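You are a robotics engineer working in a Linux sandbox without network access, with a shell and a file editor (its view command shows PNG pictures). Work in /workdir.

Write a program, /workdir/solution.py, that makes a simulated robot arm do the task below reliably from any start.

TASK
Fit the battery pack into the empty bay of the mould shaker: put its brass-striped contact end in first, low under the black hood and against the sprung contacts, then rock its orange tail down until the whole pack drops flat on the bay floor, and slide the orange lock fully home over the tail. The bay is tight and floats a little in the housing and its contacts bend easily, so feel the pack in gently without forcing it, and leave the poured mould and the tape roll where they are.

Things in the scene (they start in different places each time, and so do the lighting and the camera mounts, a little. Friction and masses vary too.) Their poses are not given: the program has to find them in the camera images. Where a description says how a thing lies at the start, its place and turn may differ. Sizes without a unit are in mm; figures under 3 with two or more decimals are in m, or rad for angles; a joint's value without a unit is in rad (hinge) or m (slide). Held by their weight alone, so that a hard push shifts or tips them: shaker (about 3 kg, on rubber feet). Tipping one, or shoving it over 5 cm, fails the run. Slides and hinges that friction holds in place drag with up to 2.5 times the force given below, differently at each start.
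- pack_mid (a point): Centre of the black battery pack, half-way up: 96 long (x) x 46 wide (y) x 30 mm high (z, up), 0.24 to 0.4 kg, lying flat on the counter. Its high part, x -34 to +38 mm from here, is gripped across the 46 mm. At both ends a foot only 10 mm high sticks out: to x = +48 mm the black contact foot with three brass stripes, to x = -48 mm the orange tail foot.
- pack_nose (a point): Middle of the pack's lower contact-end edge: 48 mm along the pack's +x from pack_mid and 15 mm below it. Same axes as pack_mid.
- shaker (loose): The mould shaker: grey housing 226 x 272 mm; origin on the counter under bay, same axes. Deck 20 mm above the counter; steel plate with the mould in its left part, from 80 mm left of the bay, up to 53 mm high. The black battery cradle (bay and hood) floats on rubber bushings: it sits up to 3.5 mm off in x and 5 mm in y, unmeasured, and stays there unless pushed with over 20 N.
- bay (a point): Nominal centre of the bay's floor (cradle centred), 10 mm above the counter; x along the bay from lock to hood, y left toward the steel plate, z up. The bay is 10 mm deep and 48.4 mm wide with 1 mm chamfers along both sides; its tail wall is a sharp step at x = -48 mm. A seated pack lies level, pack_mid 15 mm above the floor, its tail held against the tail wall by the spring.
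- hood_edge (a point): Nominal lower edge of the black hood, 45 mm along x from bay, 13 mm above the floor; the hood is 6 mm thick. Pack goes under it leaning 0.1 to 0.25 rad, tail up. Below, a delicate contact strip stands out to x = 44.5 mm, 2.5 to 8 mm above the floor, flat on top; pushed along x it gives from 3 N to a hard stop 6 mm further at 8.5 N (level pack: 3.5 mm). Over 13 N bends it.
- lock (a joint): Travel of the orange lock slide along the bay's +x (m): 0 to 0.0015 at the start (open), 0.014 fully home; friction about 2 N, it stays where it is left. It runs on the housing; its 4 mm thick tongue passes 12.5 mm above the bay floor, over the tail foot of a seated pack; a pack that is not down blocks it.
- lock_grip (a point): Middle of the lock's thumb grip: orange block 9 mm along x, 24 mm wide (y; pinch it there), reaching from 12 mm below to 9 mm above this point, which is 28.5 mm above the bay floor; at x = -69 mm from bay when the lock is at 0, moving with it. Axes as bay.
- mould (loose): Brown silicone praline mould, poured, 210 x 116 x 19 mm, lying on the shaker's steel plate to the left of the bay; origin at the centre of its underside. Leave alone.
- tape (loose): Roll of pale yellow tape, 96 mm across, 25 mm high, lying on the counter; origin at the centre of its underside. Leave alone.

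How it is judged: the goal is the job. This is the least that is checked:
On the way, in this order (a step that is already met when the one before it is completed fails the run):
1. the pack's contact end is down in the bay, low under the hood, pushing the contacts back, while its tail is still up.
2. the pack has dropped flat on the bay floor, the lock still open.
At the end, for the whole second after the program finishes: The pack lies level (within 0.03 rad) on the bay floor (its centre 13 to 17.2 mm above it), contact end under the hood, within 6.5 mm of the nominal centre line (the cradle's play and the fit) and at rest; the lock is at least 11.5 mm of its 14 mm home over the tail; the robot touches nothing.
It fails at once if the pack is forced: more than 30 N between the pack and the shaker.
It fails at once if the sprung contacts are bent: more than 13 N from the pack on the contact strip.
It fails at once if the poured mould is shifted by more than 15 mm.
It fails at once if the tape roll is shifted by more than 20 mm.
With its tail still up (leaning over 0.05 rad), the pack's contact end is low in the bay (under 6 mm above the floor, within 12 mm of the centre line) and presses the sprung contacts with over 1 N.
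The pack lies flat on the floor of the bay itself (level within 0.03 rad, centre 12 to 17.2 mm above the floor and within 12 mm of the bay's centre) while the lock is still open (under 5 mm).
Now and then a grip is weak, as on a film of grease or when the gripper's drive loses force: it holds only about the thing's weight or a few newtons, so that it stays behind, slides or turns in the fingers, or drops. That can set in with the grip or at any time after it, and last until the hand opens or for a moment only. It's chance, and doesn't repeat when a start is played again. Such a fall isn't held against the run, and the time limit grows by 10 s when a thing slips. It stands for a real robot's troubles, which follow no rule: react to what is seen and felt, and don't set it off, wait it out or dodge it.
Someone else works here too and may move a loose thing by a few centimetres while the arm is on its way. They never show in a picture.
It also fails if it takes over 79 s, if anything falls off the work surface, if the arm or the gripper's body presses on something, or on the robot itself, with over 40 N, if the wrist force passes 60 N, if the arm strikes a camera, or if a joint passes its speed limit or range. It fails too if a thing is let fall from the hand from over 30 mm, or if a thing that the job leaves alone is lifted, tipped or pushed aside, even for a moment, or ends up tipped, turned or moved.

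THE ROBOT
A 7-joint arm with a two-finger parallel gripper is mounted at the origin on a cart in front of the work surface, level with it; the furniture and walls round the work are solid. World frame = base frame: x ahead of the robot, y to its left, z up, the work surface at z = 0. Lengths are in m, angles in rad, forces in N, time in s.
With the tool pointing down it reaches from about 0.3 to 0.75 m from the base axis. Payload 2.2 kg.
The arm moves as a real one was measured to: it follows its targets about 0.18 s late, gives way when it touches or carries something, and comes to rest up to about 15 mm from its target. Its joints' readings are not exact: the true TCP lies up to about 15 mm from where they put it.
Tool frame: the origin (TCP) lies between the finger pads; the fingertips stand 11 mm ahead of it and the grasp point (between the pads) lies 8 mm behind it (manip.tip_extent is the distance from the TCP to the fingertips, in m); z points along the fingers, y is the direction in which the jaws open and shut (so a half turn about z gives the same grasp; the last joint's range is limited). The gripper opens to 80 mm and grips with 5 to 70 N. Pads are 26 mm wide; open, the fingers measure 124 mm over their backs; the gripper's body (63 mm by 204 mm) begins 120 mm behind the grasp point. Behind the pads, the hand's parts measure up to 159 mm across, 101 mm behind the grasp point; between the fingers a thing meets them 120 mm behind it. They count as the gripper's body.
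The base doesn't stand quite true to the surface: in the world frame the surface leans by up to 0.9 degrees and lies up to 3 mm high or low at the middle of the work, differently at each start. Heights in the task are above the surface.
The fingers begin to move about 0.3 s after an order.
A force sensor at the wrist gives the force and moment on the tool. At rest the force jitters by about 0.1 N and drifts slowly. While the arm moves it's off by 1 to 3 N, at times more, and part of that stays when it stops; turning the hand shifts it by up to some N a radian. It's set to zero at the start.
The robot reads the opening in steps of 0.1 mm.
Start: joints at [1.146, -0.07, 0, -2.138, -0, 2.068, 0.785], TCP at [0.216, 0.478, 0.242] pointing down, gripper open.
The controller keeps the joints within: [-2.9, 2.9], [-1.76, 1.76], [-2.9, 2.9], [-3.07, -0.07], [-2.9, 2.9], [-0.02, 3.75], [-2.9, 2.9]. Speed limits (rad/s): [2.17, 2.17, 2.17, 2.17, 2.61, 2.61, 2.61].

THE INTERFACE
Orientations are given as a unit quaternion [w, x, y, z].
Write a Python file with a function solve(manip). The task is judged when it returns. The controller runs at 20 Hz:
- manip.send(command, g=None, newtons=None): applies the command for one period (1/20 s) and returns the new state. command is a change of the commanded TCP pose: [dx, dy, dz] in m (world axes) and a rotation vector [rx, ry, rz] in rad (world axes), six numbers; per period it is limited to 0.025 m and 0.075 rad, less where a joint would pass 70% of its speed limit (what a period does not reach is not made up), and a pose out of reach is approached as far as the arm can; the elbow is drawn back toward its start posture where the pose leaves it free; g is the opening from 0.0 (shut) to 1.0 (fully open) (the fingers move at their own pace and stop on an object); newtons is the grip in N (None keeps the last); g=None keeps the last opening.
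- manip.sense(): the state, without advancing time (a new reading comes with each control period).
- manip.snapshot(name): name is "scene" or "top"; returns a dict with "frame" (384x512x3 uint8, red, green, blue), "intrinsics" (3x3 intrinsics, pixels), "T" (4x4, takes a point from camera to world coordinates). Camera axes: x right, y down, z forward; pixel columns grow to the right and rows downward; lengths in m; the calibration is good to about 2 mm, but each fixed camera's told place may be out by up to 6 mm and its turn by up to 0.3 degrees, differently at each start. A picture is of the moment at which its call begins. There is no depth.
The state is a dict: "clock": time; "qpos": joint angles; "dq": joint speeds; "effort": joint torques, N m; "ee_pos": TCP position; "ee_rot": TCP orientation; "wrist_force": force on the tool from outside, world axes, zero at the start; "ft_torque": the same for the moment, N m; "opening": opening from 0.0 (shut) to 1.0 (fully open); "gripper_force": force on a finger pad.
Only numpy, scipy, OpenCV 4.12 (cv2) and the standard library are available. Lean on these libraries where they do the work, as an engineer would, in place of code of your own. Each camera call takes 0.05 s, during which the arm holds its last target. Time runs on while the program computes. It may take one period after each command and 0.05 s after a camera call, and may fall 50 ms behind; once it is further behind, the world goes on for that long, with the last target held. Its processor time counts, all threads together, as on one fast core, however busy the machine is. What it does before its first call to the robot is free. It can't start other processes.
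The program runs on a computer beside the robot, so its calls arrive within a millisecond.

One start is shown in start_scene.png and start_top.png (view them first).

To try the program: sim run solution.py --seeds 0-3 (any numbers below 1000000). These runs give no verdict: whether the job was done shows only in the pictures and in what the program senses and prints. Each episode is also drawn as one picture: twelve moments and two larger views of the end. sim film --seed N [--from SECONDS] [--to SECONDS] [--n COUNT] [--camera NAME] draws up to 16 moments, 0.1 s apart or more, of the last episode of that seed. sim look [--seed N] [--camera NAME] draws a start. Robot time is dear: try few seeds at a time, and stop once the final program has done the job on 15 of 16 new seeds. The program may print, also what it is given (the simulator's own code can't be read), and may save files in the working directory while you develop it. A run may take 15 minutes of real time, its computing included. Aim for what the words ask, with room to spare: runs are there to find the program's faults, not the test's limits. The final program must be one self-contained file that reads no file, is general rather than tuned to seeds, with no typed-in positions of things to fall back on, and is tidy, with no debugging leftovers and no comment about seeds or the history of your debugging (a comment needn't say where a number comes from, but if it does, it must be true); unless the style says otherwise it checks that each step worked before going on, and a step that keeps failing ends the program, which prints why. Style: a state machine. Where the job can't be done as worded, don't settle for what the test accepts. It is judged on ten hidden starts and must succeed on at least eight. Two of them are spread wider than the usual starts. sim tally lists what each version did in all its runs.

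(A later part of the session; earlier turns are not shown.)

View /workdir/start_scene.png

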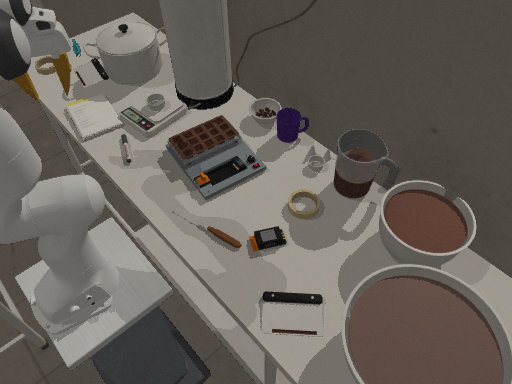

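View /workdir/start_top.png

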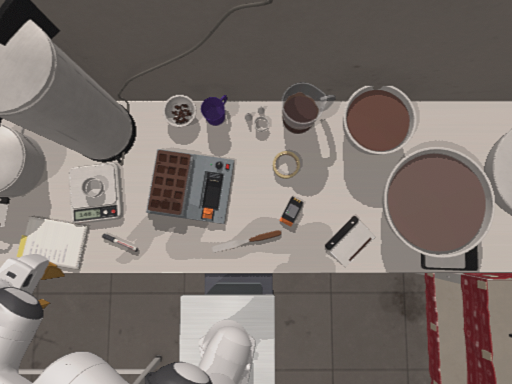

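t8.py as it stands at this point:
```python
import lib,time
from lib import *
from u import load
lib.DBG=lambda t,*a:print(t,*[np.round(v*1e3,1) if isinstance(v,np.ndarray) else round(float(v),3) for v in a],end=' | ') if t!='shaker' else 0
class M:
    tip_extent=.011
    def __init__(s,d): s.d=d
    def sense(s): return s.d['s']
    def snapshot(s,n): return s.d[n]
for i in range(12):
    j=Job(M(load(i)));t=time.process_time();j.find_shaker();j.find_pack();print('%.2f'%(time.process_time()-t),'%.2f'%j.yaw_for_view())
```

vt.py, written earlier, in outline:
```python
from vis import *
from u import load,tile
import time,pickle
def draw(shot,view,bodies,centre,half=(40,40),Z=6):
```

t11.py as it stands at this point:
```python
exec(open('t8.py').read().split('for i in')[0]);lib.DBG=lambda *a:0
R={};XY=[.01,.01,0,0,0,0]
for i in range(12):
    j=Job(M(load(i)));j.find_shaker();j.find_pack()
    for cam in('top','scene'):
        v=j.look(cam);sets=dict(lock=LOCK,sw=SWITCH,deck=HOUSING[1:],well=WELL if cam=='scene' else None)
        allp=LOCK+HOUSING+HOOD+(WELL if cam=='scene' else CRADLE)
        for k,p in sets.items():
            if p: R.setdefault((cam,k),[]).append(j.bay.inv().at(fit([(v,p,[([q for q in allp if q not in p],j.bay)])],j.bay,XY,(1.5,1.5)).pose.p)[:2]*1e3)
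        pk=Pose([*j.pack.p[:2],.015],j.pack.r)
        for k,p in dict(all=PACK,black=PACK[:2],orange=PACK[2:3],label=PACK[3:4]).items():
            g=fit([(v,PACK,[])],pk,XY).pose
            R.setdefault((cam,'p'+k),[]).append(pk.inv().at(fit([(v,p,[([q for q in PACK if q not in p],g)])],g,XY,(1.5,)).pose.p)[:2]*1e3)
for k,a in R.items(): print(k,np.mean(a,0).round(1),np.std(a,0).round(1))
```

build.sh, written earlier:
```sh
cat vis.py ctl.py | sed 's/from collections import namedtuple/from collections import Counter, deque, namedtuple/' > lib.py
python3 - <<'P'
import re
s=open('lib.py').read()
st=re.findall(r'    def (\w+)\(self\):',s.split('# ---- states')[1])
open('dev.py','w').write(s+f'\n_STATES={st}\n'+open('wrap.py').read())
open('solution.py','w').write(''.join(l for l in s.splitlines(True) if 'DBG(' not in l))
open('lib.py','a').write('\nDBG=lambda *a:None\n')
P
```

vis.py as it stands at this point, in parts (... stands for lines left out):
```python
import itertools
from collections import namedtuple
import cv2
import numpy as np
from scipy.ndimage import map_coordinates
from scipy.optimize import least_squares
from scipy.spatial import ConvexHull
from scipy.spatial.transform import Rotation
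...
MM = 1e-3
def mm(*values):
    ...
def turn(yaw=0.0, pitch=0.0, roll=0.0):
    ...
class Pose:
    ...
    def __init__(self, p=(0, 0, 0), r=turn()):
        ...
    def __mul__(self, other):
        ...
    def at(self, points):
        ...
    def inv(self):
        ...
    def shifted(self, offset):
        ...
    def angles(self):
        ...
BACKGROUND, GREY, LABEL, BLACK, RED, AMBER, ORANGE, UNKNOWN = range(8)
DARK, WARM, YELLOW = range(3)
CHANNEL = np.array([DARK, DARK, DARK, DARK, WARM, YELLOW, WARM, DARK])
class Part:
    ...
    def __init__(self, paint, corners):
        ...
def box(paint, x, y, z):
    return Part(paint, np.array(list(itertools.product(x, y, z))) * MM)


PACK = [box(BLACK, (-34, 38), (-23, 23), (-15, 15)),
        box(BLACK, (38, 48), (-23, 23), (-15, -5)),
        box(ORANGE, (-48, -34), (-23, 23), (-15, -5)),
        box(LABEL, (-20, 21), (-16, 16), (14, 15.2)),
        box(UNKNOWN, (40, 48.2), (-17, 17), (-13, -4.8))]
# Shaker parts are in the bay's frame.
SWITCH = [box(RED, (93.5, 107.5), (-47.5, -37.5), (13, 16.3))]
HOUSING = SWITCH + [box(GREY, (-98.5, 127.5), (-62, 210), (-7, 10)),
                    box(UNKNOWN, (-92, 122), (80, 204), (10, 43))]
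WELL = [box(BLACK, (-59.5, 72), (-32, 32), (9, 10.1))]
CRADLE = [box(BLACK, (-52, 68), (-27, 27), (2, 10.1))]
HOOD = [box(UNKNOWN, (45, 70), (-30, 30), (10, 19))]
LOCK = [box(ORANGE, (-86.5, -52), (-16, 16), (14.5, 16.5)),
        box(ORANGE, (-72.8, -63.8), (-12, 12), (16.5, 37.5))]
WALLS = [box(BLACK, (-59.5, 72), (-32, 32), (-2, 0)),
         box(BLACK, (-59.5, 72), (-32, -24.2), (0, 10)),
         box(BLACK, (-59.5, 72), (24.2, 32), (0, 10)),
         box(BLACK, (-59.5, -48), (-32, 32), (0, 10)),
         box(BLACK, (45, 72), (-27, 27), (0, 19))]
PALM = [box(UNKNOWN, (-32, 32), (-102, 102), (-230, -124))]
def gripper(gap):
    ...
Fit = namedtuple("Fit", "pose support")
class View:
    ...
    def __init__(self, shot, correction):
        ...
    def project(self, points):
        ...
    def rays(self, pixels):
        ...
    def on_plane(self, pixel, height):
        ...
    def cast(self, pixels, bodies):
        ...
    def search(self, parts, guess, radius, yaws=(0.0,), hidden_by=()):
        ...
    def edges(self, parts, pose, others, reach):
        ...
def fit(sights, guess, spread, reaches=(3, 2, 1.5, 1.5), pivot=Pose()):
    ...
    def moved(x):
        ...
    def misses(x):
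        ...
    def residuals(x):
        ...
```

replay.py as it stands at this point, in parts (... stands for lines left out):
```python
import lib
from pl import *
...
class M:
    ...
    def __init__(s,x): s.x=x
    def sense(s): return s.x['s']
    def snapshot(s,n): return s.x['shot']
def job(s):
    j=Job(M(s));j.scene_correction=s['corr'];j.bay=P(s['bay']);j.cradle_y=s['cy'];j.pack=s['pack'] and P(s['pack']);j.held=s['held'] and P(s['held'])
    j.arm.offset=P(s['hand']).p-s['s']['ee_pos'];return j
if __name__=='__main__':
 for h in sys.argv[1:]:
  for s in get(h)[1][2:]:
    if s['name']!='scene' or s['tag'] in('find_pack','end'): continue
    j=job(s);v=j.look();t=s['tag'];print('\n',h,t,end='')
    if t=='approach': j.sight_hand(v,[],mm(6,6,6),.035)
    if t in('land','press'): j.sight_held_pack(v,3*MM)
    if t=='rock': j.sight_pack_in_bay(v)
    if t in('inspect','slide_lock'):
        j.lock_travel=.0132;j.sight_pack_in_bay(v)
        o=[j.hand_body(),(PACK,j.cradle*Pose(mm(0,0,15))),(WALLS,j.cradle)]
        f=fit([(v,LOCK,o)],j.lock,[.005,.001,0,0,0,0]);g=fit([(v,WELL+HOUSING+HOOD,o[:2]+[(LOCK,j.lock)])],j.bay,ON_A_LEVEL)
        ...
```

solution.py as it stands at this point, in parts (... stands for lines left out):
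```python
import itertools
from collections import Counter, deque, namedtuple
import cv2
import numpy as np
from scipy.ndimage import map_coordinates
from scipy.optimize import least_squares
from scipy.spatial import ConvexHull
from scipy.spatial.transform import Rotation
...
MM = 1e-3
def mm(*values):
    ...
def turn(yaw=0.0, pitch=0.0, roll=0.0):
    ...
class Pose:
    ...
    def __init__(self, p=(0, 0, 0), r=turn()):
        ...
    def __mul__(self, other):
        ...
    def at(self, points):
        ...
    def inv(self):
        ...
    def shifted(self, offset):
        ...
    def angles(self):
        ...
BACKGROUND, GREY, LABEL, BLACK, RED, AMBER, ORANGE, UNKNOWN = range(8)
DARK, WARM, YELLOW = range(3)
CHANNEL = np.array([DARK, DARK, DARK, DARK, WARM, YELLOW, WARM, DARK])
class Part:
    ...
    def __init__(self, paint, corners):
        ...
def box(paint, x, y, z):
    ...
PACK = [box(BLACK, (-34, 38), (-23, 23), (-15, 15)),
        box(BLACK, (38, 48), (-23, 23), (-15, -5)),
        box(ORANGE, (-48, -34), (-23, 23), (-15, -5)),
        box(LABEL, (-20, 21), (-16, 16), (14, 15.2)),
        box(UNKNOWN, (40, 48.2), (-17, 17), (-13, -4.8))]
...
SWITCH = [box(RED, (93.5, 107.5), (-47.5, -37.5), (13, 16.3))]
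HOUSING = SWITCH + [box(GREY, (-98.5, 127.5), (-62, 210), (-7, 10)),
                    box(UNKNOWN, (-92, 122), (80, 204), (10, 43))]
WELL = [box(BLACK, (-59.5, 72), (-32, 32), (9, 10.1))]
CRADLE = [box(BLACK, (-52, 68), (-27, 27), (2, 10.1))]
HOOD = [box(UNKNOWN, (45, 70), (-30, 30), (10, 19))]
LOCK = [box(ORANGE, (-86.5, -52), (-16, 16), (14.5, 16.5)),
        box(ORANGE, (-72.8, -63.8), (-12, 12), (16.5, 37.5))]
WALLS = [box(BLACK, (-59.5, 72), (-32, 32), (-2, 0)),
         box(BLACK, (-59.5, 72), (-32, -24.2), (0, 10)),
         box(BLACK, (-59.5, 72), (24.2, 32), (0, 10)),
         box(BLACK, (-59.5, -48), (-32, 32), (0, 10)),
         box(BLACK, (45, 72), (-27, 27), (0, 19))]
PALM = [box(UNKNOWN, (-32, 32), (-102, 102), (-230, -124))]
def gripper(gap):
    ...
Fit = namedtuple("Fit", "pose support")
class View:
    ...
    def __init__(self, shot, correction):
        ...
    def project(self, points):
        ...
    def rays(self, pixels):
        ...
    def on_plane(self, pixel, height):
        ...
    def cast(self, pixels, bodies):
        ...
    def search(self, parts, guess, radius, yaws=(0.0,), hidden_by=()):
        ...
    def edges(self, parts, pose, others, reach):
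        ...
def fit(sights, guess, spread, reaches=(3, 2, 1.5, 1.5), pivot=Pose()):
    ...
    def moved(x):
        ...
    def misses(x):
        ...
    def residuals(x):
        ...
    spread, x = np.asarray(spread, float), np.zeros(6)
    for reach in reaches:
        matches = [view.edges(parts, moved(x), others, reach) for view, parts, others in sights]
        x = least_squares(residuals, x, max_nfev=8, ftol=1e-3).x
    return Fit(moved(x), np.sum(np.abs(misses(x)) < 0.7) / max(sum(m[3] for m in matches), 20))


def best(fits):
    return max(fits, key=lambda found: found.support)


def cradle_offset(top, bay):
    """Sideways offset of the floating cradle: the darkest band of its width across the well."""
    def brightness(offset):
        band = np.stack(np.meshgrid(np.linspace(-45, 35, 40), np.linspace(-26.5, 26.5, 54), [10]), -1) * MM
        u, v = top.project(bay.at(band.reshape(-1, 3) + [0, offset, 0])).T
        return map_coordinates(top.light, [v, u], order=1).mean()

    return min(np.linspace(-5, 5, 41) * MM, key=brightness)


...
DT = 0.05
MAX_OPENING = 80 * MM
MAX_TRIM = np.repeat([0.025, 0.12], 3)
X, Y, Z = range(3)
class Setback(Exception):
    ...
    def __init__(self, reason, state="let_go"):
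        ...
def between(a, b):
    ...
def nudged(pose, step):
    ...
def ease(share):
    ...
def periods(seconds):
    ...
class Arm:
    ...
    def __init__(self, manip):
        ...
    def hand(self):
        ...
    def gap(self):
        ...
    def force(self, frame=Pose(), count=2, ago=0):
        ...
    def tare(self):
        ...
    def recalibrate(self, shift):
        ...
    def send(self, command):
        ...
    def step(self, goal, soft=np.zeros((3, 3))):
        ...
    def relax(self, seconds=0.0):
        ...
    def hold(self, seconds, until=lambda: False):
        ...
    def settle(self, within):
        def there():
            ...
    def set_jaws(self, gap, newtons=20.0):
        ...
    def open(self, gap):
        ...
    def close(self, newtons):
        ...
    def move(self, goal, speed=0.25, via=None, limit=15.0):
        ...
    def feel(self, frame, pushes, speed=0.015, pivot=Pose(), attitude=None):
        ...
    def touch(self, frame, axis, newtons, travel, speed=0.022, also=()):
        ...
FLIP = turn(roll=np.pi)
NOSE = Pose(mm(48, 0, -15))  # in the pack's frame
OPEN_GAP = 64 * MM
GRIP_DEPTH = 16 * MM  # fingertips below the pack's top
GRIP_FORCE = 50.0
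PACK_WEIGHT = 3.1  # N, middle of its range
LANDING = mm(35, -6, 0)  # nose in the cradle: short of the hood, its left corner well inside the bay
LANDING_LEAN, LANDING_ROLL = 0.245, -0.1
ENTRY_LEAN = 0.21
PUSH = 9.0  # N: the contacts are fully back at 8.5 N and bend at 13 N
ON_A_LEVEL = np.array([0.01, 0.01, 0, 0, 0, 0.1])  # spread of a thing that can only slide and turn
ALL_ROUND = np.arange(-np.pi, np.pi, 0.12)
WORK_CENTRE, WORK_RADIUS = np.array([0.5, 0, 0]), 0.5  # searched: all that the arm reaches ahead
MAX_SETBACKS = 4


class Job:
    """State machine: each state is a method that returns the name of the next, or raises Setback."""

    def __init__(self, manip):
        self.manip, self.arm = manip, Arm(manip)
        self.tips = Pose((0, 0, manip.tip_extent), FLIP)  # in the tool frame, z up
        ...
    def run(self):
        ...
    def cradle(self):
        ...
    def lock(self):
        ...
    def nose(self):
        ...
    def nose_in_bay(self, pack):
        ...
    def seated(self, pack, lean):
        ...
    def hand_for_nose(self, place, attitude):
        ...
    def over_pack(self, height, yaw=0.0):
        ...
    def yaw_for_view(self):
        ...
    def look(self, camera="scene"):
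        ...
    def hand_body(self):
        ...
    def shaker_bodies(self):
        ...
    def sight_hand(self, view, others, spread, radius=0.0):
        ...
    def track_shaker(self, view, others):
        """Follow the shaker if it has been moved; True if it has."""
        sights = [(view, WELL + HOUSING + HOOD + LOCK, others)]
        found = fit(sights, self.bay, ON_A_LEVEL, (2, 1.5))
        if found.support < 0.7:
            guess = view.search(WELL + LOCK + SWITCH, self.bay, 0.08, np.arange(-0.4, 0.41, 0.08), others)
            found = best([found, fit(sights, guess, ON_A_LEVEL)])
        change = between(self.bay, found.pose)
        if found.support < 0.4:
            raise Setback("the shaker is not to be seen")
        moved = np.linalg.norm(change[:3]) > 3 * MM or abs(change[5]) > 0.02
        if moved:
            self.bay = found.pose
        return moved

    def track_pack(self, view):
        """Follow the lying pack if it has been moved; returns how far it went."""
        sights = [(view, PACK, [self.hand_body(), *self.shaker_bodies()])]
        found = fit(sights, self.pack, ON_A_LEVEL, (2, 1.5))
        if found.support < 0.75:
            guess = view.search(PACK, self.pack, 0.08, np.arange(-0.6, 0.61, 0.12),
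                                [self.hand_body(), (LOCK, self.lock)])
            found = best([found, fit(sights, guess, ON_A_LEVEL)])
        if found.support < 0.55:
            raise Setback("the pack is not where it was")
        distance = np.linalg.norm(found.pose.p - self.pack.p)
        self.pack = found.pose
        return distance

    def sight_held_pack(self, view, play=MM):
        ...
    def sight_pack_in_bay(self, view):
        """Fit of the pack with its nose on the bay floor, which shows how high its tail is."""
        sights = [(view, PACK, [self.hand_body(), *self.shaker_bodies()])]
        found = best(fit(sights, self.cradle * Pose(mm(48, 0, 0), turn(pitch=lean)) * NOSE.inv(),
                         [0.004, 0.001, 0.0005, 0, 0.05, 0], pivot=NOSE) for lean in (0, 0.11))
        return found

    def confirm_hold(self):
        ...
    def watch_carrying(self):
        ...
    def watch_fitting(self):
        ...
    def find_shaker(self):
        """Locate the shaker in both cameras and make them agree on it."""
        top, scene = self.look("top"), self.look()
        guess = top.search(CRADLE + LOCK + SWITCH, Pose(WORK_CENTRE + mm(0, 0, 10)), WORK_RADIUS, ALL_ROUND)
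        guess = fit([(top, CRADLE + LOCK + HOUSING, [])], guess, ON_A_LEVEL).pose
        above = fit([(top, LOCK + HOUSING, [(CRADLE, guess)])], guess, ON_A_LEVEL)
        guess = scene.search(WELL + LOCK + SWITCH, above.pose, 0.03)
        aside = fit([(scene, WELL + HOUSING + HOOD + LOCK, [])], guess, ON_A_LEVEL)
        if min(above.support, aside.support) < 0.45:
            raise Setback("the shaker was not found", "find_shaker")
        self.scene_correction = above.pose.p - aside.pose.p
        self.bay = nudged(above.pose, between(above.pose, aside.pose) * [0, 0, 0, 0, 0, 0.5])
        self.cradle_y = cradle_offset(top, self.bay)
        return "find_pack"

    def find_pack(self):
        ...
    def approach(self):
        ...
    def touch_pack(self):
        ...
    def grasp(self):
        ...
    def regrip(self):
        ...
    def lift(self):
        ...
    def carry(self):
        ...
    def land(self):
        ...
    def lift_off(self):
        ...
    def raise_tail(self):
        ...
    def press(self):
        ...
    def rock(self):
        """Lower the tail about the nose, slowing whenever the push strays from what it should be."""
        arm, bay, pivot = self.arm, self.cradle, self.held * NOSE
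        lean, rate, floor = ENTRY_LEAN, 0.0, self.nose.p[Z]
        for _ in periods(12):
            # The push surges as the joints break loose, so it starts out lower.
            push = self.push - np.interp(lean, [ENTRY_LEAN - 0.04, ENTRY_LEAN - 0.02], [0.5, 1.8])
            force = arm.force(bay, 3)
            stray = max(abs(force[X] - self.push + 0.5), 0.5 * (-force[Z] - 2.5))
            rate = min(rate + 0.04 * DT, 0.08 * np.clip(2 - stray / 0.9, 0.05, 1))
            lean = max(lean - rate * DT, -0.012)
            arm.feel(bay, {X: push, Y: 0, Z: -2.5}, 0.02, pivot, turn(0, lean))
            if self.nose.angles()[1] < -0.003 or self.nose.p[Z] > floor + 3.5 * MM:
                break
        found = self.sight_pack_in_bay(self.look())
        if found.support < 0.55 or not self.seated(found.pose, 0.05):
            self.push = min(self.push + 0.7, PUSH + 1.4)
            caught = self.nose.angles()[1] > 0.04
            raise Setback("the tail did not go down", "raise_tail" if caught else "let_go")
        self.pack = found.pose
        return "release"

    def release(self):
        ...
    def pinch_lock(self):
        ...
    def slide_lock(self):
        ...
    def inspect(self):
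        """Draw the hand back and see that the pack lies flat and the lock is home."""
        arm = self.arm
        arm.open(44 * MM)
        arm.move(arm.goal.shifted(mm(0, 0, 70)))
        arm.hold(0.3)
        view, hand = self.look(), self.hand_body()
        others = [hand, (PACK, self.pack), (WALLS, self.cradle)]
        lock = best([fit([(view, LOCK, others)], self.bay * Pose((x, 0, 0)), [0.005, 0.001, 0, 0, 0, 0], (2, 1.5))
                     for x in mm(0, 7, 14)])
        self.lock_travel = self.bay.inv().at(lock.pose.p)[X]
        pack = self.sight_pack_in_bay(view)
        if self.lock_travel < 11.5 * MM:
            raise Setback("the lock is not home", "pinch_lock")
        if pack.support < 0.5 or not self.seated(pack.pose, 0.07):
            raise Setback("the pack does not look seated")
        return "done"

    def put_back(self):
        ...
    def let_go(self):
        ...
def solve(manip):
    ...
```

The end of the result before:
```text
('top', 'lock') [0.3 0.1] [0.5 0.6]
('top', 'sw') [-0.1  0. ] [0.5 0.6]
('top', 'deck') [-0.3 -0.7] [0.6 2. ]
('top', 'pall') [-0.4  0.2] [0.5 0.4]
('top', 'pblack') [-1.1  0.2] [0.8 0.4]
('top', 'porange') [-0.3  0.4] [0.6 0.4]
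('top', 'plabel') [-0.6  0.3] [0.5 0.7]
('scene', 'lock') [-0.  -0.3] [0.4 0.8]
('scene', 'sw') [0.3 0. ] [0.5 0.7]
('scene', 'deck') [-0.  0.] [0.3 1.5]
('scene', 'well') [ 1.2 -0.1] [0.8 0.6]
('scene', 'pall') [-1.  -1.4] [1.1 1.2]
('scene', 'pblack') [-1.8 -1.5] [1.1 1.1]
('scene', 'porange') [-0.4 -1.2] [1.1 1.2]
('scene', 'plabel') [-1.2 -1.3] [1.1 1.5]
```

```bash
cd /workdir; python3 - <<'E'
s=open('vis.py').read()
s=s.replace("""HOUSING = SWITCH + [box(GREY, (-98.5, 127.5), (-62, 210), (-7, 10)),
                    box(UNKNOWN, (-92, 122), (80, 204), (10, 43))]""","""HOUSING = [box(GREY, (-98.5, 127.5), (-62, 210), (-7, 10)),
           box(UNKNOWN, (-92, 122), (80, 204), (10, 43))]""")
open('vis.py','w').write(s)
s=open('ctl.py').read()
s=s.replace('''def cradle_offset(''','''def fit_shaker(view, marks, guess, others):
    """Heading from all edges, place from `marks` alone: shadows blur the housing's outline."""
    whole = fit([(view, marks + HOUSING, others)], guess, ON_A_LEVEL)
    place = fit([(view, marks, [*others, (HOUSING, whole.pose)])], whole.pose, mm(3, 3, 0, 0, 0, 0), (1.5, 1.5))
    return Fit(place.pose, whole.support)


def cradle_offset(''')
s=s.replace('''        sights = [(view, WELL + HOUSING + HOOD + LOCK, others)]
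        found = fit(sights, self.bay, ON_A_LEVEL, (2, 1.5))
''','''        marks = WELL + HOOD + LOCK + SWITCH
        found = fit_shaker(view, marks, self.bay, others)
''').replace("guess = view.search(WELL + LOCK + SWITCH, self.bay,","guess = view.search(marks, self.bay,").replace("found = best([found, fit(sights, guess, ON_A_LEVEL)])\n        change","found = best([found, fit_shaker(view, marks, guess, others)])\n        change")
s=s.replace("fit([(top, CRADLE + LOCK + HOUSING, [])]","fit([(top, CRADLE + LOCK + SWITCH + HOUSING, [])]")
s=s.replace("above = fit([(top, LOCK + HOUSING, [(CRADLE, guess)])], guess, ON_A_LEVEL)","above = fit_shaker(top, LOCK + SWITCH, guess, [(CRADLE, guess)])")
s=s.replace("aside = fit([(scene, WELL + HOUSING + HOOD + LOCK, [])], guess, ON_A_LEVEL)","aside = fit_shaker(scene, WELL + HOOD + LOCK + SWITCH, guess, [])")
s=s.replace("ON_A_LEVEL = np.array([0.01, 0.01, 0, 0, 0, 0.1])  # spread of a thing that can only slide and turn\n","")
s=s.replace("\n\ndef best(fits):","\n\nON_A_LEVEL = np.array([0.01, 0.01, 0, 0, 0, 0.1])  # spread of a thing that can only slide and turn\n\n\ndef best(fits):")
a=s.index("        found = self.sight_pack_in_bay(self.look())\n        if found.support < 0.55");b=s.index("        self.pack = found.pose\n        return \"release\"")
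s=s[:a]+'''        if self.nose.angles()[1] > 0.025 or self.nose.p[Z] > floor + 4 * MM:
            self.push = min(self.push + 0.7, PUSH + 1.4)
            raise Setback("the tail caught on the way down", "raise_tail")
        found = self.sight_pack_in_bay(self.look())
        if found.support < 0.55 or not self.seated(found.pose, 0.085):
            raise Setback("the pack has not followed the fingers down")
'''+s[b:]
s=s.replace("pivot=NOSE) for lean in (0, 0.11))","pivot=NOSE) for lean in (0, 0.1, 0.2))")
s=s.replace("not self.seated(pack.pose, 0.07):\n            raise Setback(\"the pack does","not self.seated(pack.pose, 0.1):\n            raise Setback(\"the pack does")
s=s.replace("self.lock_travel < 11.5 * MM","self.lock_travel < 11 * MM")
open('ctl.py','w').write(s)
E
sed -i 's/WELL+HOUSING+HOOD/WELL+HOUSING+HOOD+SWITCH/' replay.py; sh build.sh;  OMP_NUM_THREADS=1 python3 t8.py | cut -c1-110; sim run dev.py --seeds 4-7
```

```text
bay [492.7  14.5  10. ] -0.179 -0.002 0.963 0.8 | found [ 592.4 -169.9   11.2] [-159.2    0.     0. ] 0.986 [ 
bay [516.8 -43.6  10. ] 0.183 -0.003 0.993 0.97 | found [ 454.5 -353.9   13.3] [-219.5    0.     0. ] 0.981 [ 
bay [ 5.274e+02 -1.000e-01  1.000e+01] -0.145 -0.004 0.792 0.938 | found [ 562.5 -144.5   13.1] [-301.3    0. 
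bay [558.4 -66.4  10. ] 0.047 -0.003 0.965 0.97 | found [ 594.  -191.    14.9] [-165.2    0.     0. ] 0.972 [ 
bay [511.6 -63.1  10. ] -0.146 0.001 0.979 0.977 | found [ 457.3 -267.9   14.5] [249.8   0.    0. ] 0.94 [  20
bay [545.1  21.2  10. ] -0.072 -0.005 1.0 0.936 | found [ 535.3 -131.6   11.5] [25.1  0.   0. ] 0.937 [  49.  
bay [499.1 -65.9  10. ] -0.032 -0.001 0.896 0.994 | found [ 609.2 -272.5   11.4] [323.4   0.    0. ] 1.0 [ 161
bay [541.8  47.6  10. ] -0.091 0.005 0.924 0.965 | found [ 454.5 -174.8   10.1] [-16.4   0.    0. ] 0.982 [ -1
bay [534.9  79.8  10. ] 0.122 0.001 0.993 0.988 | found [ 579.3 -208.    15.3] [-148.1    0.     0. ] 0.989 [ 
bay [526.4   6.6  10. ] 0.117 0.002 0.875 0.982 | found [ 618.9 -239.7   13.3] [-335.8    0.     0. ] 0.993 [ 
bay [513.7  10.5  10. ] -0.125 0.004 1.0 0.977 | found [ 399.5 -288.4    9.3] [-269.9    0.     0. ] 0.996 [ -
bay [486.3 -85.1  10. ] -0.17 0.0 0.799 0.884 | found [ 481.6 -326.9   17.2] [128.3   0.    0. ] 0.985 [  82.2
seed 4: ran (37.52 s, 0.37 s of it while the program computed)
  peaks (forces smoothed over 0.04 s; joint_speed as a share of its limit): {'wrist_N': 10.68, 'joint_speed': 0.3}
  printed:
       0.0 bay [511.6, -63.1, 10.0] -0.1462 0.0008 0.9793 0.9769
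       0.0 shaker [-0.0, -0.0, 0.0] 0.0025 0.9711
       0.0 found [457.4, -267.9, 14.5] [249.8, 0.0, 0.0] 0.9498 [20.5, -192.7, -10.5]
       5.0 hand [-9.6, 2.7, -3.0] 0.9231
       5.0 pack [1.1, -0.0, 0.0] -0.0031 0.9823
       7.0 touch 0.0057
       7.0 hand [2.0, 2.6, -0.0] 0.8936
       7.0 offset [-7.6, 5.3, -8.7]
       7.3 pack [0.1, 0.0, 0.0] 0.0011 0.9802
       10.6 inhand [-2.3, -0.5, 10.2] [3.8, 3.5, -0.3] 0.0434
       11.5 weight [337.7, -258.7, 475.2]
       13.7 shaker [-0.2, -0.2, 0.0] 0.0031 0.9605
       13.7 hand [-0.8, 2.8, 2.0] 0.9706
       13.7 held [-1.8, 0.0, -1.1] [-0.0, 30.3, -0.0] 0.9844
       17.5 first [33.3, -7.1, 7.4] [2.1, 245.3, -103.1]
       19.2 wall [34.0, 2.3, 1.6] [4.2, 245.8, -100.1]
       20.2 floor [36.6, 2.0, -0.5] [-4.5, 243.6, 1.5]
       20.2 held [0.6, -0.3, 0.1] [0.0, 9.9, 0.0] 0.96
       23.2 pressed [48.1, 2.1, 0.6] [0.4, 211.9, 2.9]
       23.2 held [0.1, -0.1, -0.8] [0.0, 26.6, 0.0] 0.9846
       27.0 rocked [48.5, 4.9, 0.8] [1.2, -5.3, -1.2]
       27.0 inbay [45.0, -1.1, 0.3] 0.052 0.9592
       28.5 hand [-0.7, -3.1, -0.3] 0.9412
       31.2 lockgap 0.0188
       33.8 lock 1.0 0.0134
       36.1 inbay [43.2, -0.9, 0.7] 0.0515 0.9831
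       36.1 final 0.013 0.8929
    Pack seated and locked after 36.1 s.
    LOG 16e8f9
seed 5: ran (37.78 s, 0.38 s of it while the program computed)
  peaks (forces smoothed over 0.04 s; joint_speed as a share of its limit): {'wrist_N': 9.65, 'joint_speed': 0.31}
  printed:
       0.0 bay [545.1, 21.2, 10.0] -0.0724 -0.005 1.0 0.9364
       0.0 shaker [-0.0, -0.0, 0.0] 0.001 0.948
       0.0 found [535.3, -131.5, 11.5] [25.0, 0.0, 0.0] 0.948 [49.0, -143.3, -13.5]
       4.8 hand [-5.6, 1.6, -2.1] 0.9792
       4.8 pack [0.9, 0.1, 0.0] 0.0084 0.9688
       6.8 touch 0.0049
       6.8 hand [1.3, 1.0, -0.0] 1.0
       6.8 offset [-4.3, 2.6, -7.0]
       7.1 pack [0.4, -0.0, 0.0] -0.0036 0.9643
       10.5 inhand [-2.4, -0.4, 10.2] [1.5, 4.5, -0.6] 0.0433
       11.4 weight [-227.0, -345.8, 224.9]
       13.3 shaker [-0.2, -0.3, 0.0] -0.0006 0.9221
       13.3 hand [-0.7, 2.8, 2.1] 0.9167
       13.3 held [-0.8, -0.0, -1.7] [0.0, 23.2, 0.0] 0.9833
       17.0 first [33.3, -6.8, 6.1] [-1.0, 244.5, -102.7]
       19.0 wall [35.0, 2.3, 0.5] [2.7, 244.9, -101.8]
       20.0 floor [39.0, 1.9, -1.7] [-4.7, 244.4, 1.4]
       20.0 held [0.6, -0.2, 0.2] [0.0, 19.4, 0.0] 1.0
       23.3 pressed [52.6, 1.8, 0.3] [3.0, 209.4, 2.2]
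       23.3 held [-0.5, -0.5, -1.4] [0.0, 13.6, -0.0] 1.0
       27.1 rocked [53.9, 4.5, 1.3] [0.6, -5.7, -0.9]
       27.1 inbay [51.5, -0.4, -0.1] 0.023 1.0
       28.6 hand [-0.7, -4.4, -0.4] 0.9481
       31.3 lockgap 0.0213
       34.1 lock 1.0 0.0138
       36.4 inbay [49.0, -0.3, -0.2] 0.0227 0.971
       36.4 final 0.013 1.0
    Pack seated and locked after 36.4 s.
    LOG 136b76
seed 6: ran (40.07 s, 0.62 s of it while the program computed)
  peaks (forces smoothed over 0.04 s; joint_speed as a share of its limit): {'wrist_N': 11.33, 'joint_speed': 0.33}
  printed:
       0.0 bay [499.1, -65.9, 10.0] -0.0323 -0.001 0.8958 0.9942
       0.0 shaker [-0.0, 0.0, 0.0] -0.004 0.9942
       0.0 found [609.2, -272.5, 11.3] [323.0, 0.0, 0.0] 1.0 [161.7, -185.2, -13.7]
       5.2 hand [-4.5, -0.6, -2.9] 0.9434
       5.2 pack [0.4, 0.0, 0.0] 0.0003 1.0
       6.9 touch 0.0077
       6.9 hand [3.7, 3.0, 0.0] 0.8667
       6.9 offset [-0.8, 2.3, -10.6]
       7.3 pack [0.6, -0.3, 0.0] -0.0012 1.0
       10.6 inhand [-2.2, -0.3, 10.5] [3.5, 3.2, -0.3] 0.0433
       11.5 weight [250.3, -219.7, -430.6]
       13.8 shaker [-0.0, -0.1, 0.0] -0.0045 0.9867
       13.8 hand [-1.7, 2.7, 2.0] 0.9506
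       13.8 held [-1.9, 0.0, -0.9] [-0.0, 24.3, 0.0] 0.9848
       16.7 first [35.2, -6.1, 5.6] [0.5, 246.6, -100.1]
       18.9 wall [36.3, 3.1, -0.1] [-1.3, 245.8, -105.2]
       19.9 floor [33.7, 2.7, -2.1] [-3.0, 243.9, 1.5]
       19.9 held [0.5, -0.2, 0.1] [-0.0, 26.7, 0.0] 1.0
       24.7 pressed [54.7, 2.4, 0.1] [2.2, 214.6, 1.1]
       24.7 held [-0.5, -0.8, -1.3] [0.0, 28.0, -0.0] 0.9875
       29.1 rocked [55.6, 4.7, 0.5] [-2.0, -3.4, 1.4]
       29.1 inbay [52.8, -0.1, 0.0] 0.0247 0.9153
       30.6 hand [-1.3, -5.4, -0.5] 0.971
       33.3 lockgap 0.0212
       36.1 lock 1.0 0.0142
       38.4 inbay [50.1, -0.0, 0.0] 0.0266 1.0
       38.4 final 0.0137 0.9375
    Pack seated and locked after 38.4 s.
    LOG 2e7a1a
seed 7: ran (38.19 s, 0.44 s of it while the program computed)
  peaks (forces smoothed over 0.04 s; joint_speed as a share of its limit): {'wrist_N': 10.67, 'joint_speed': 0.33}
  printed:
       0.0 bay [541.8, 47.6, 10.0] -0.0907 0.0045 0.9236 0.9653
       0.0 shaker [-0.0, 0.0, 0.0] -0.0053 0.9711
       0.0 found [454.4, -174.8, 10.1] [-18.1, 0.0, 0.0] 0.9675 [-19.0, -230.4, -14.9]
       4.8 hand [-4.9, -0.5, -2.6] 0.9149
       4.8 pack [-0.4, 0.3, 0.0] -0.0048 0.9524
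       6.7 touch 0.0067
       6.7 hand [2.4, 2.9, 0.0] 0.8889
       6.7 offset [-2.5, 2.4, -9.3]
       7.0 pack [0.3, -0.1, 0.0] -0.0008 0.9565
       10.4 inhand [-2.4, -0.4, 10.0] [1.8, 4.3, -0.7] 0.0434
       11.3 weight [27.3, 24.9, -627.0]
       13.6 shaker [-0.2, -0.5, 0.0] -0.0059 0.9231
       13.6 hand [0.3, 3.0, 2.5] 0.9825
       13.6 held [-0.3, -0.1, -2.1] [0.0, 21.6, -0.0] 1.0
       16.8 first [33.2, -6.5, 6.4] [0.0, 244.6, -101.0]
       18.5 wall [34.9, 0.9, 1.0] [6.0, 245.3, -101.6]
       19.5 floor [41.2, 0.9, -1.8] [-3.2, 244.1, 3.2]
       19.5 held [0.3, -0.3, 0.5] [0.0, 4.7, 0.0] 1.0
       23.2 pressed [51.4, 0.7, 1.1] [4.0, 214.5, 0.8]
       23.2 held [-0.3, -0.6, -1.5] [-0.0, 20.7, 0.0] 0.9831
       27.6 rocked [52.3, 3.9, 1.7] [0.4, -3.3, -1.0]
       27.6 inbay [49.6, -1.0, -0.4] 0.0355 0.96
       29.1 hand [-0.9, -3.8, -0.4] 0.974
       31.8 lockgap 0.0213
       34.5 lock 1.0 0.0133
       36.8 inbay [47.2, -1.0, -0.1] 0.0409 0.9194
       36.8 final 0.0131 0.9333
    Pack seated and locked after 36.8 s.
    LOG 9ca460
seed 4 drawn, picture: /workdir/pics/film_21_4.png
seed 5 drawn, picture: /workdir/pics/film_21_5.png
seed 6 drawn, picture: /workdir/pics/film_21_6.png
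seed 7 drawn, picture: /workdir/pics/film_21_7.png
4 run
```

```bash
cd /workdir; cat > t12.py <<'E'
from replay import *
from vt import draw
L=[]
for h in sys.argv[1:]:
    s=[s for s in get(h)[1] if s['tag']=='inspect'][-1];j=job(s);j.lock_travel=.0132;v=j.look();o=[j.hand_body(),*j.shaker_bodies()]
    f=fit([(v,PACK,o)],j.cradle*Pose(mm(0,0,15)),[.004,.004,0,0,0,0]);g=fit([(v,PACK,o)],f.pose,[.004,.004,0,0,.1,0])
    print(h,(j.cradle.inv()*f.pose).p*1e3,f.support,(j.cradle.inv()*g.pose).p*1e3,g.pose.angles()[1],g.support)
    L.append(draw(s['shot'],v,[(PACK,f.pose),o[1]]+[([box(UNKNOWN,(0,1),(0,1),(0,1))]+[type('p',(),dict(paint=p.paint,planes=p.planes,points=p.points[:1],along=p.along[:1]))() for p in WALLS],j.cradle)],j.bay.at(mm(-15,0,20)),(22,20),14))
cv2.imwrite('z.png',tile(L,3))
E
python3 t12.py 16e8f9 136b76 2e7a1a 9ca460 6bcfbb aded68
```

View /workdir/z.png

View /workdir/pics/film_21_4.png

```text
16e8f9 [-2.37124776  1.03570226 15.        ] 0.9833333333333333 [-2.52996819  1.13904221 15.        ] 0.027365991193678774 1.0
136b76 [ 2.01847375  0.48252602 15.        ] 0.9705882352941176 [ 2.01107975  0.48746882 15.        ] 0.0036399717048050118 0.9705882352941176
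2e7a1a [ 3.25135032  0.82117308 15.        ] 1.0 [ 3.12536161  0.84751524 15.        ] 0.024240988255720186 1.0
9ca460 [ 1.03607968  0.10224176 15.        ] 0.9 [ 0.92665883  0.19813755 15.        ] 0.014910336476871011 0.8833333333333333
6bcfbb [ 1.81957569  1.01635371 15.        ] 0.9318181818181818 [ 1.74961997  1.08949771 15.        ] 0.008215206455809643 0.9318181818181818
aded68 [-0.09942331 -1.71700263 15.        ] 0.9594594594594594 [ 0.08058851 -1.57043696 15.        ] -0.0018757100302029261 1.0
```

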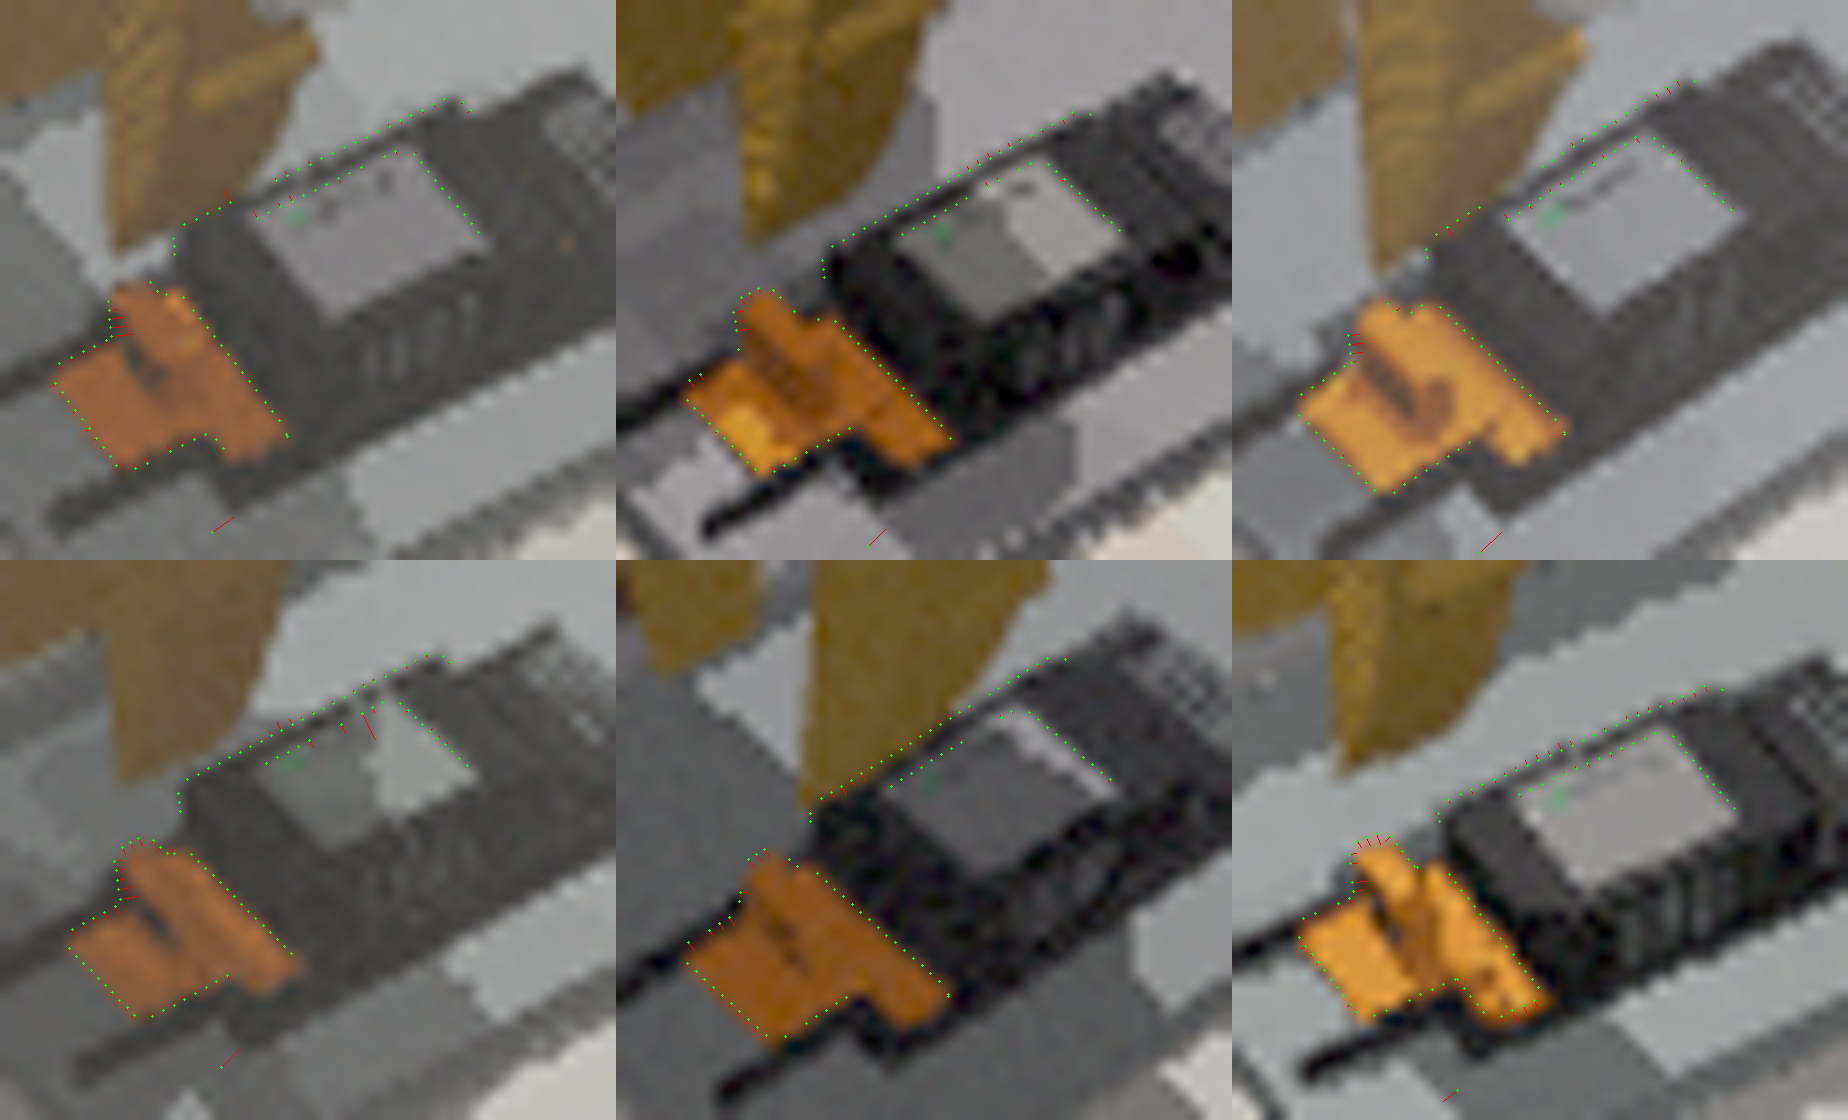

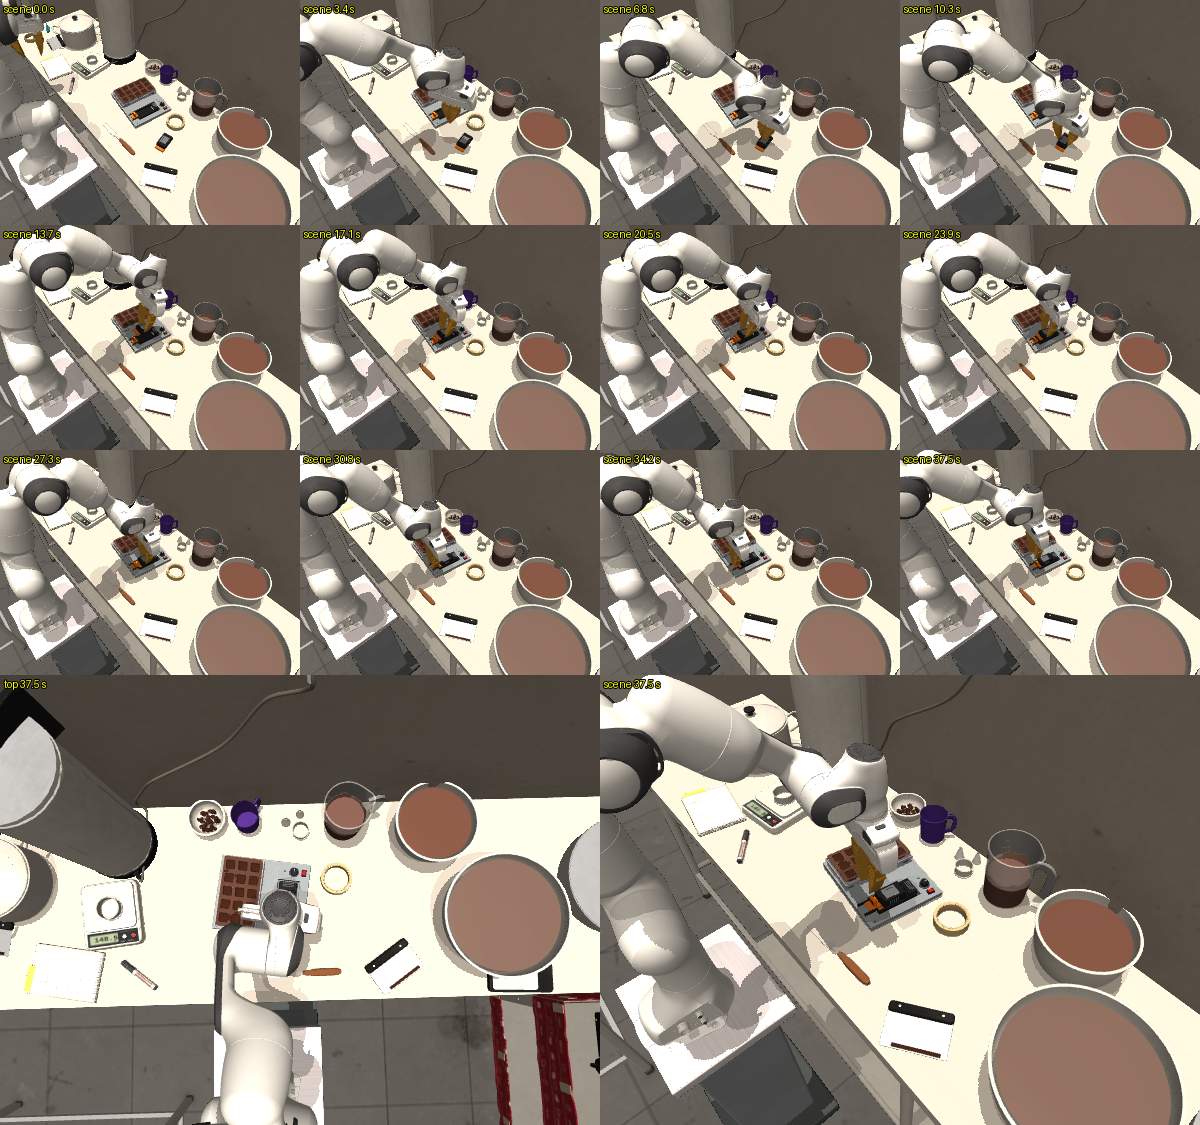

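```bash
cd /workdir; sed -i 's/(14, 15.2))/(15, 15.1))/; s/(-32, 32), (9, 10.1))/(-32, 32), (10, 10.1))/' vis.py; sh build.sh; python3 t12.py 16e8f9 136b76 2e7a1a 9ca460 6bcfbb aded68; python3 t11.py; python3 replay.py 16e8f9 136b76 2e7a1a 9ca460 6bcfbb aded68 | grep -E "held|inbay"; python3 pl.py 16e8f9 15 37
```

View /workdir/z.png

```text
16e8f9 [-2.05438161  0.91759886 15.        ] 0.9879518072289156 [-2.42749306  1.05090056 15.        ] 0.041822572376887024 0.9875
136b76 [ 2.10728533  0.11422807 15.        ] 0.9666666666666667 [ 1.99234175  0.09630786 15.        ] 0.009383605565296493 0.967032967032967
2e7a1a [ 3.63456554  0.2701908  15.        ] 1.0 [ 3.25916441  0.46672137 15.        ] 0.0361553328062878 0.9868421052631579
9ca460 [ 1.33486705 -0.11530649 15.        ] 0.9523809523809523 [ 1.02320824 -0.04840086 15.        ] 0.02775368051280913 0.9404761904761905
6bcfbb [ 1.84504888  0.69842687 15.        ] 0.9552238805970149 [ 1.83632828  0.7306371  15.        ] 0.001232553628092381 0.9545454545454546
aded68 [-0.0742077  -2.22342363 15.        ] 0.9896907216494846 [ 1.30828848e-03 -2.08094219e+00  1.50000000e+01] 0.004262896297608787 1.0
 16e8f9 land   held [ 0.5 -0.5  0.4] [-0.  13.6 -0. ] 0.959 |
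 16e8f9 press   held [-0.2 -0.7 -0.6] [ 0.  48.4  0. ] 1.0 |
 16e8f9 rock   inbay [45.  -1.4  0.3] 0.059 0.985 |
 16e8f9 inspect   inbay [43.3 -1.   0.7] 0.054 0.988 |[12.93163239 -0.21181166  0.        ] [13.45620933  1.20874057  0.        ]
 136b76 land   held [ 0.6 -0.2 -0.2] [ 0.  21.5  0. ] 1.0 |
 136b76 press   held [-0.5 -0.6 -1.5] [-0.  16.5 -0. ] 1.0 |
 136b76 rock   inbay [51.6 -0.5 -0.1] 0.024 0.984 |
 136b76 inspect   inbay [48.6 -0.8 -0.3] 0.032 0.967 |[13.09743204 -0.66749287  0.        ] [12.70127469 -0.64946235  0.        ]
 2e7a1a land   held [ 0.3 -0.5  0.7] [-0.  28.4 -0. ] 1.0 |
 2e7a1a press   held [-0.8 -1.2 -0.8] [ 0.  35.3  0. ] 0.989 |
 2e7a1a rock   inbay [51.8 -0.9 -0.5] 0.055 0.944 |
 2e7a1a inspect   inbay [50.1 -0.5 -0. ] 0.032 0.987 |[13.95003096  0.06487175  0.        ] [12.77888856  0.50413398  0.        ]
 9ca460 land   held [ 0.3 -0.3  0.5] [-0.   7.4 -0. ] 1.0 |
 9ca460 press   held [-0.4 -0.6 -1.6] [-0.  24.1 -0. ] 0.986 |
 9ca460 rock   inbay [50.4 -0.9 -0.2] 0.028 0.953 |
 9ca460 inspect   inbay [47.4 -1.2 -0.2] 0.039 0.942 |[13.17727494 -0.6795533   0.        ] [12.55370145  1.16970693  0.        ]
 6bcfbb land   held [ 0.9  0.1 -0.1] [0.  6.3 0. ] 0.986 |
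 6bcfbb press   held [-0.7 -0.3 -0. ] [-0.  -0.9  0. ] 0.967 |
 6bcfbb rock   inbay [47.9 -0.9 -0.2] 0.058 1.0 |
 6bcfbb inspect   inbay [47.3 -0.3  0.1] 0.042 0.956 |[12.30146542 -1.00381403  0.        ] [11.07877381 -0.61941     0.        ]
 aded68 land   held [ 0.8 -0.4  0.6] [0.  3.8 0. ] 0.984 |
 aded68 press   held [-0.3 -1.7 -3.1] [-0.  40.7 -0. ] 1.0 |
 aded68 rock   inbay [49.9 -1.6 -0.7] 0.017 0.982 |
 aded68 inspect   inbay [49.  -1.  -0.2] -0.018 1.0 |[12.9276545  -1.01199998  0.        ] [12.76592867 -0.59637936  0.        ]
Traceback (most recent call last):
  File "/workdir/t11.py", line 9, in <module>
    if p: R.setdefault((cam,k),[]).append(j.bay.inv().at(fit([(v,p,[([q for q in allp if q not in p],j.bay)])],j.bay,XY,(1.5,1.5)).pose.p)[:2]*1e3)
                                                         ~~~^^^^^^^^^^^^^^^^^^^^^^^^^^^^^^^^^^^^^^^^^^^^^^^^^^^^^^^^^^^^^^^^^^^^^^
  File "/workdir/lib.py", line 247, in fit
    matches = [view.edges(parts, moved(x), others, reach) for view, parts, others in sights]
               ~~~~~~~~~~^^^^^^^^^^^^^^^^^^^^^^^^^^^^^^^^
  File "/workdir/lib.py", line 194, in edges
    local = np.vstack([p.points for p in parts if p.paint != UNKNOWN])
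ValueError: need at least one array to concatenate
```

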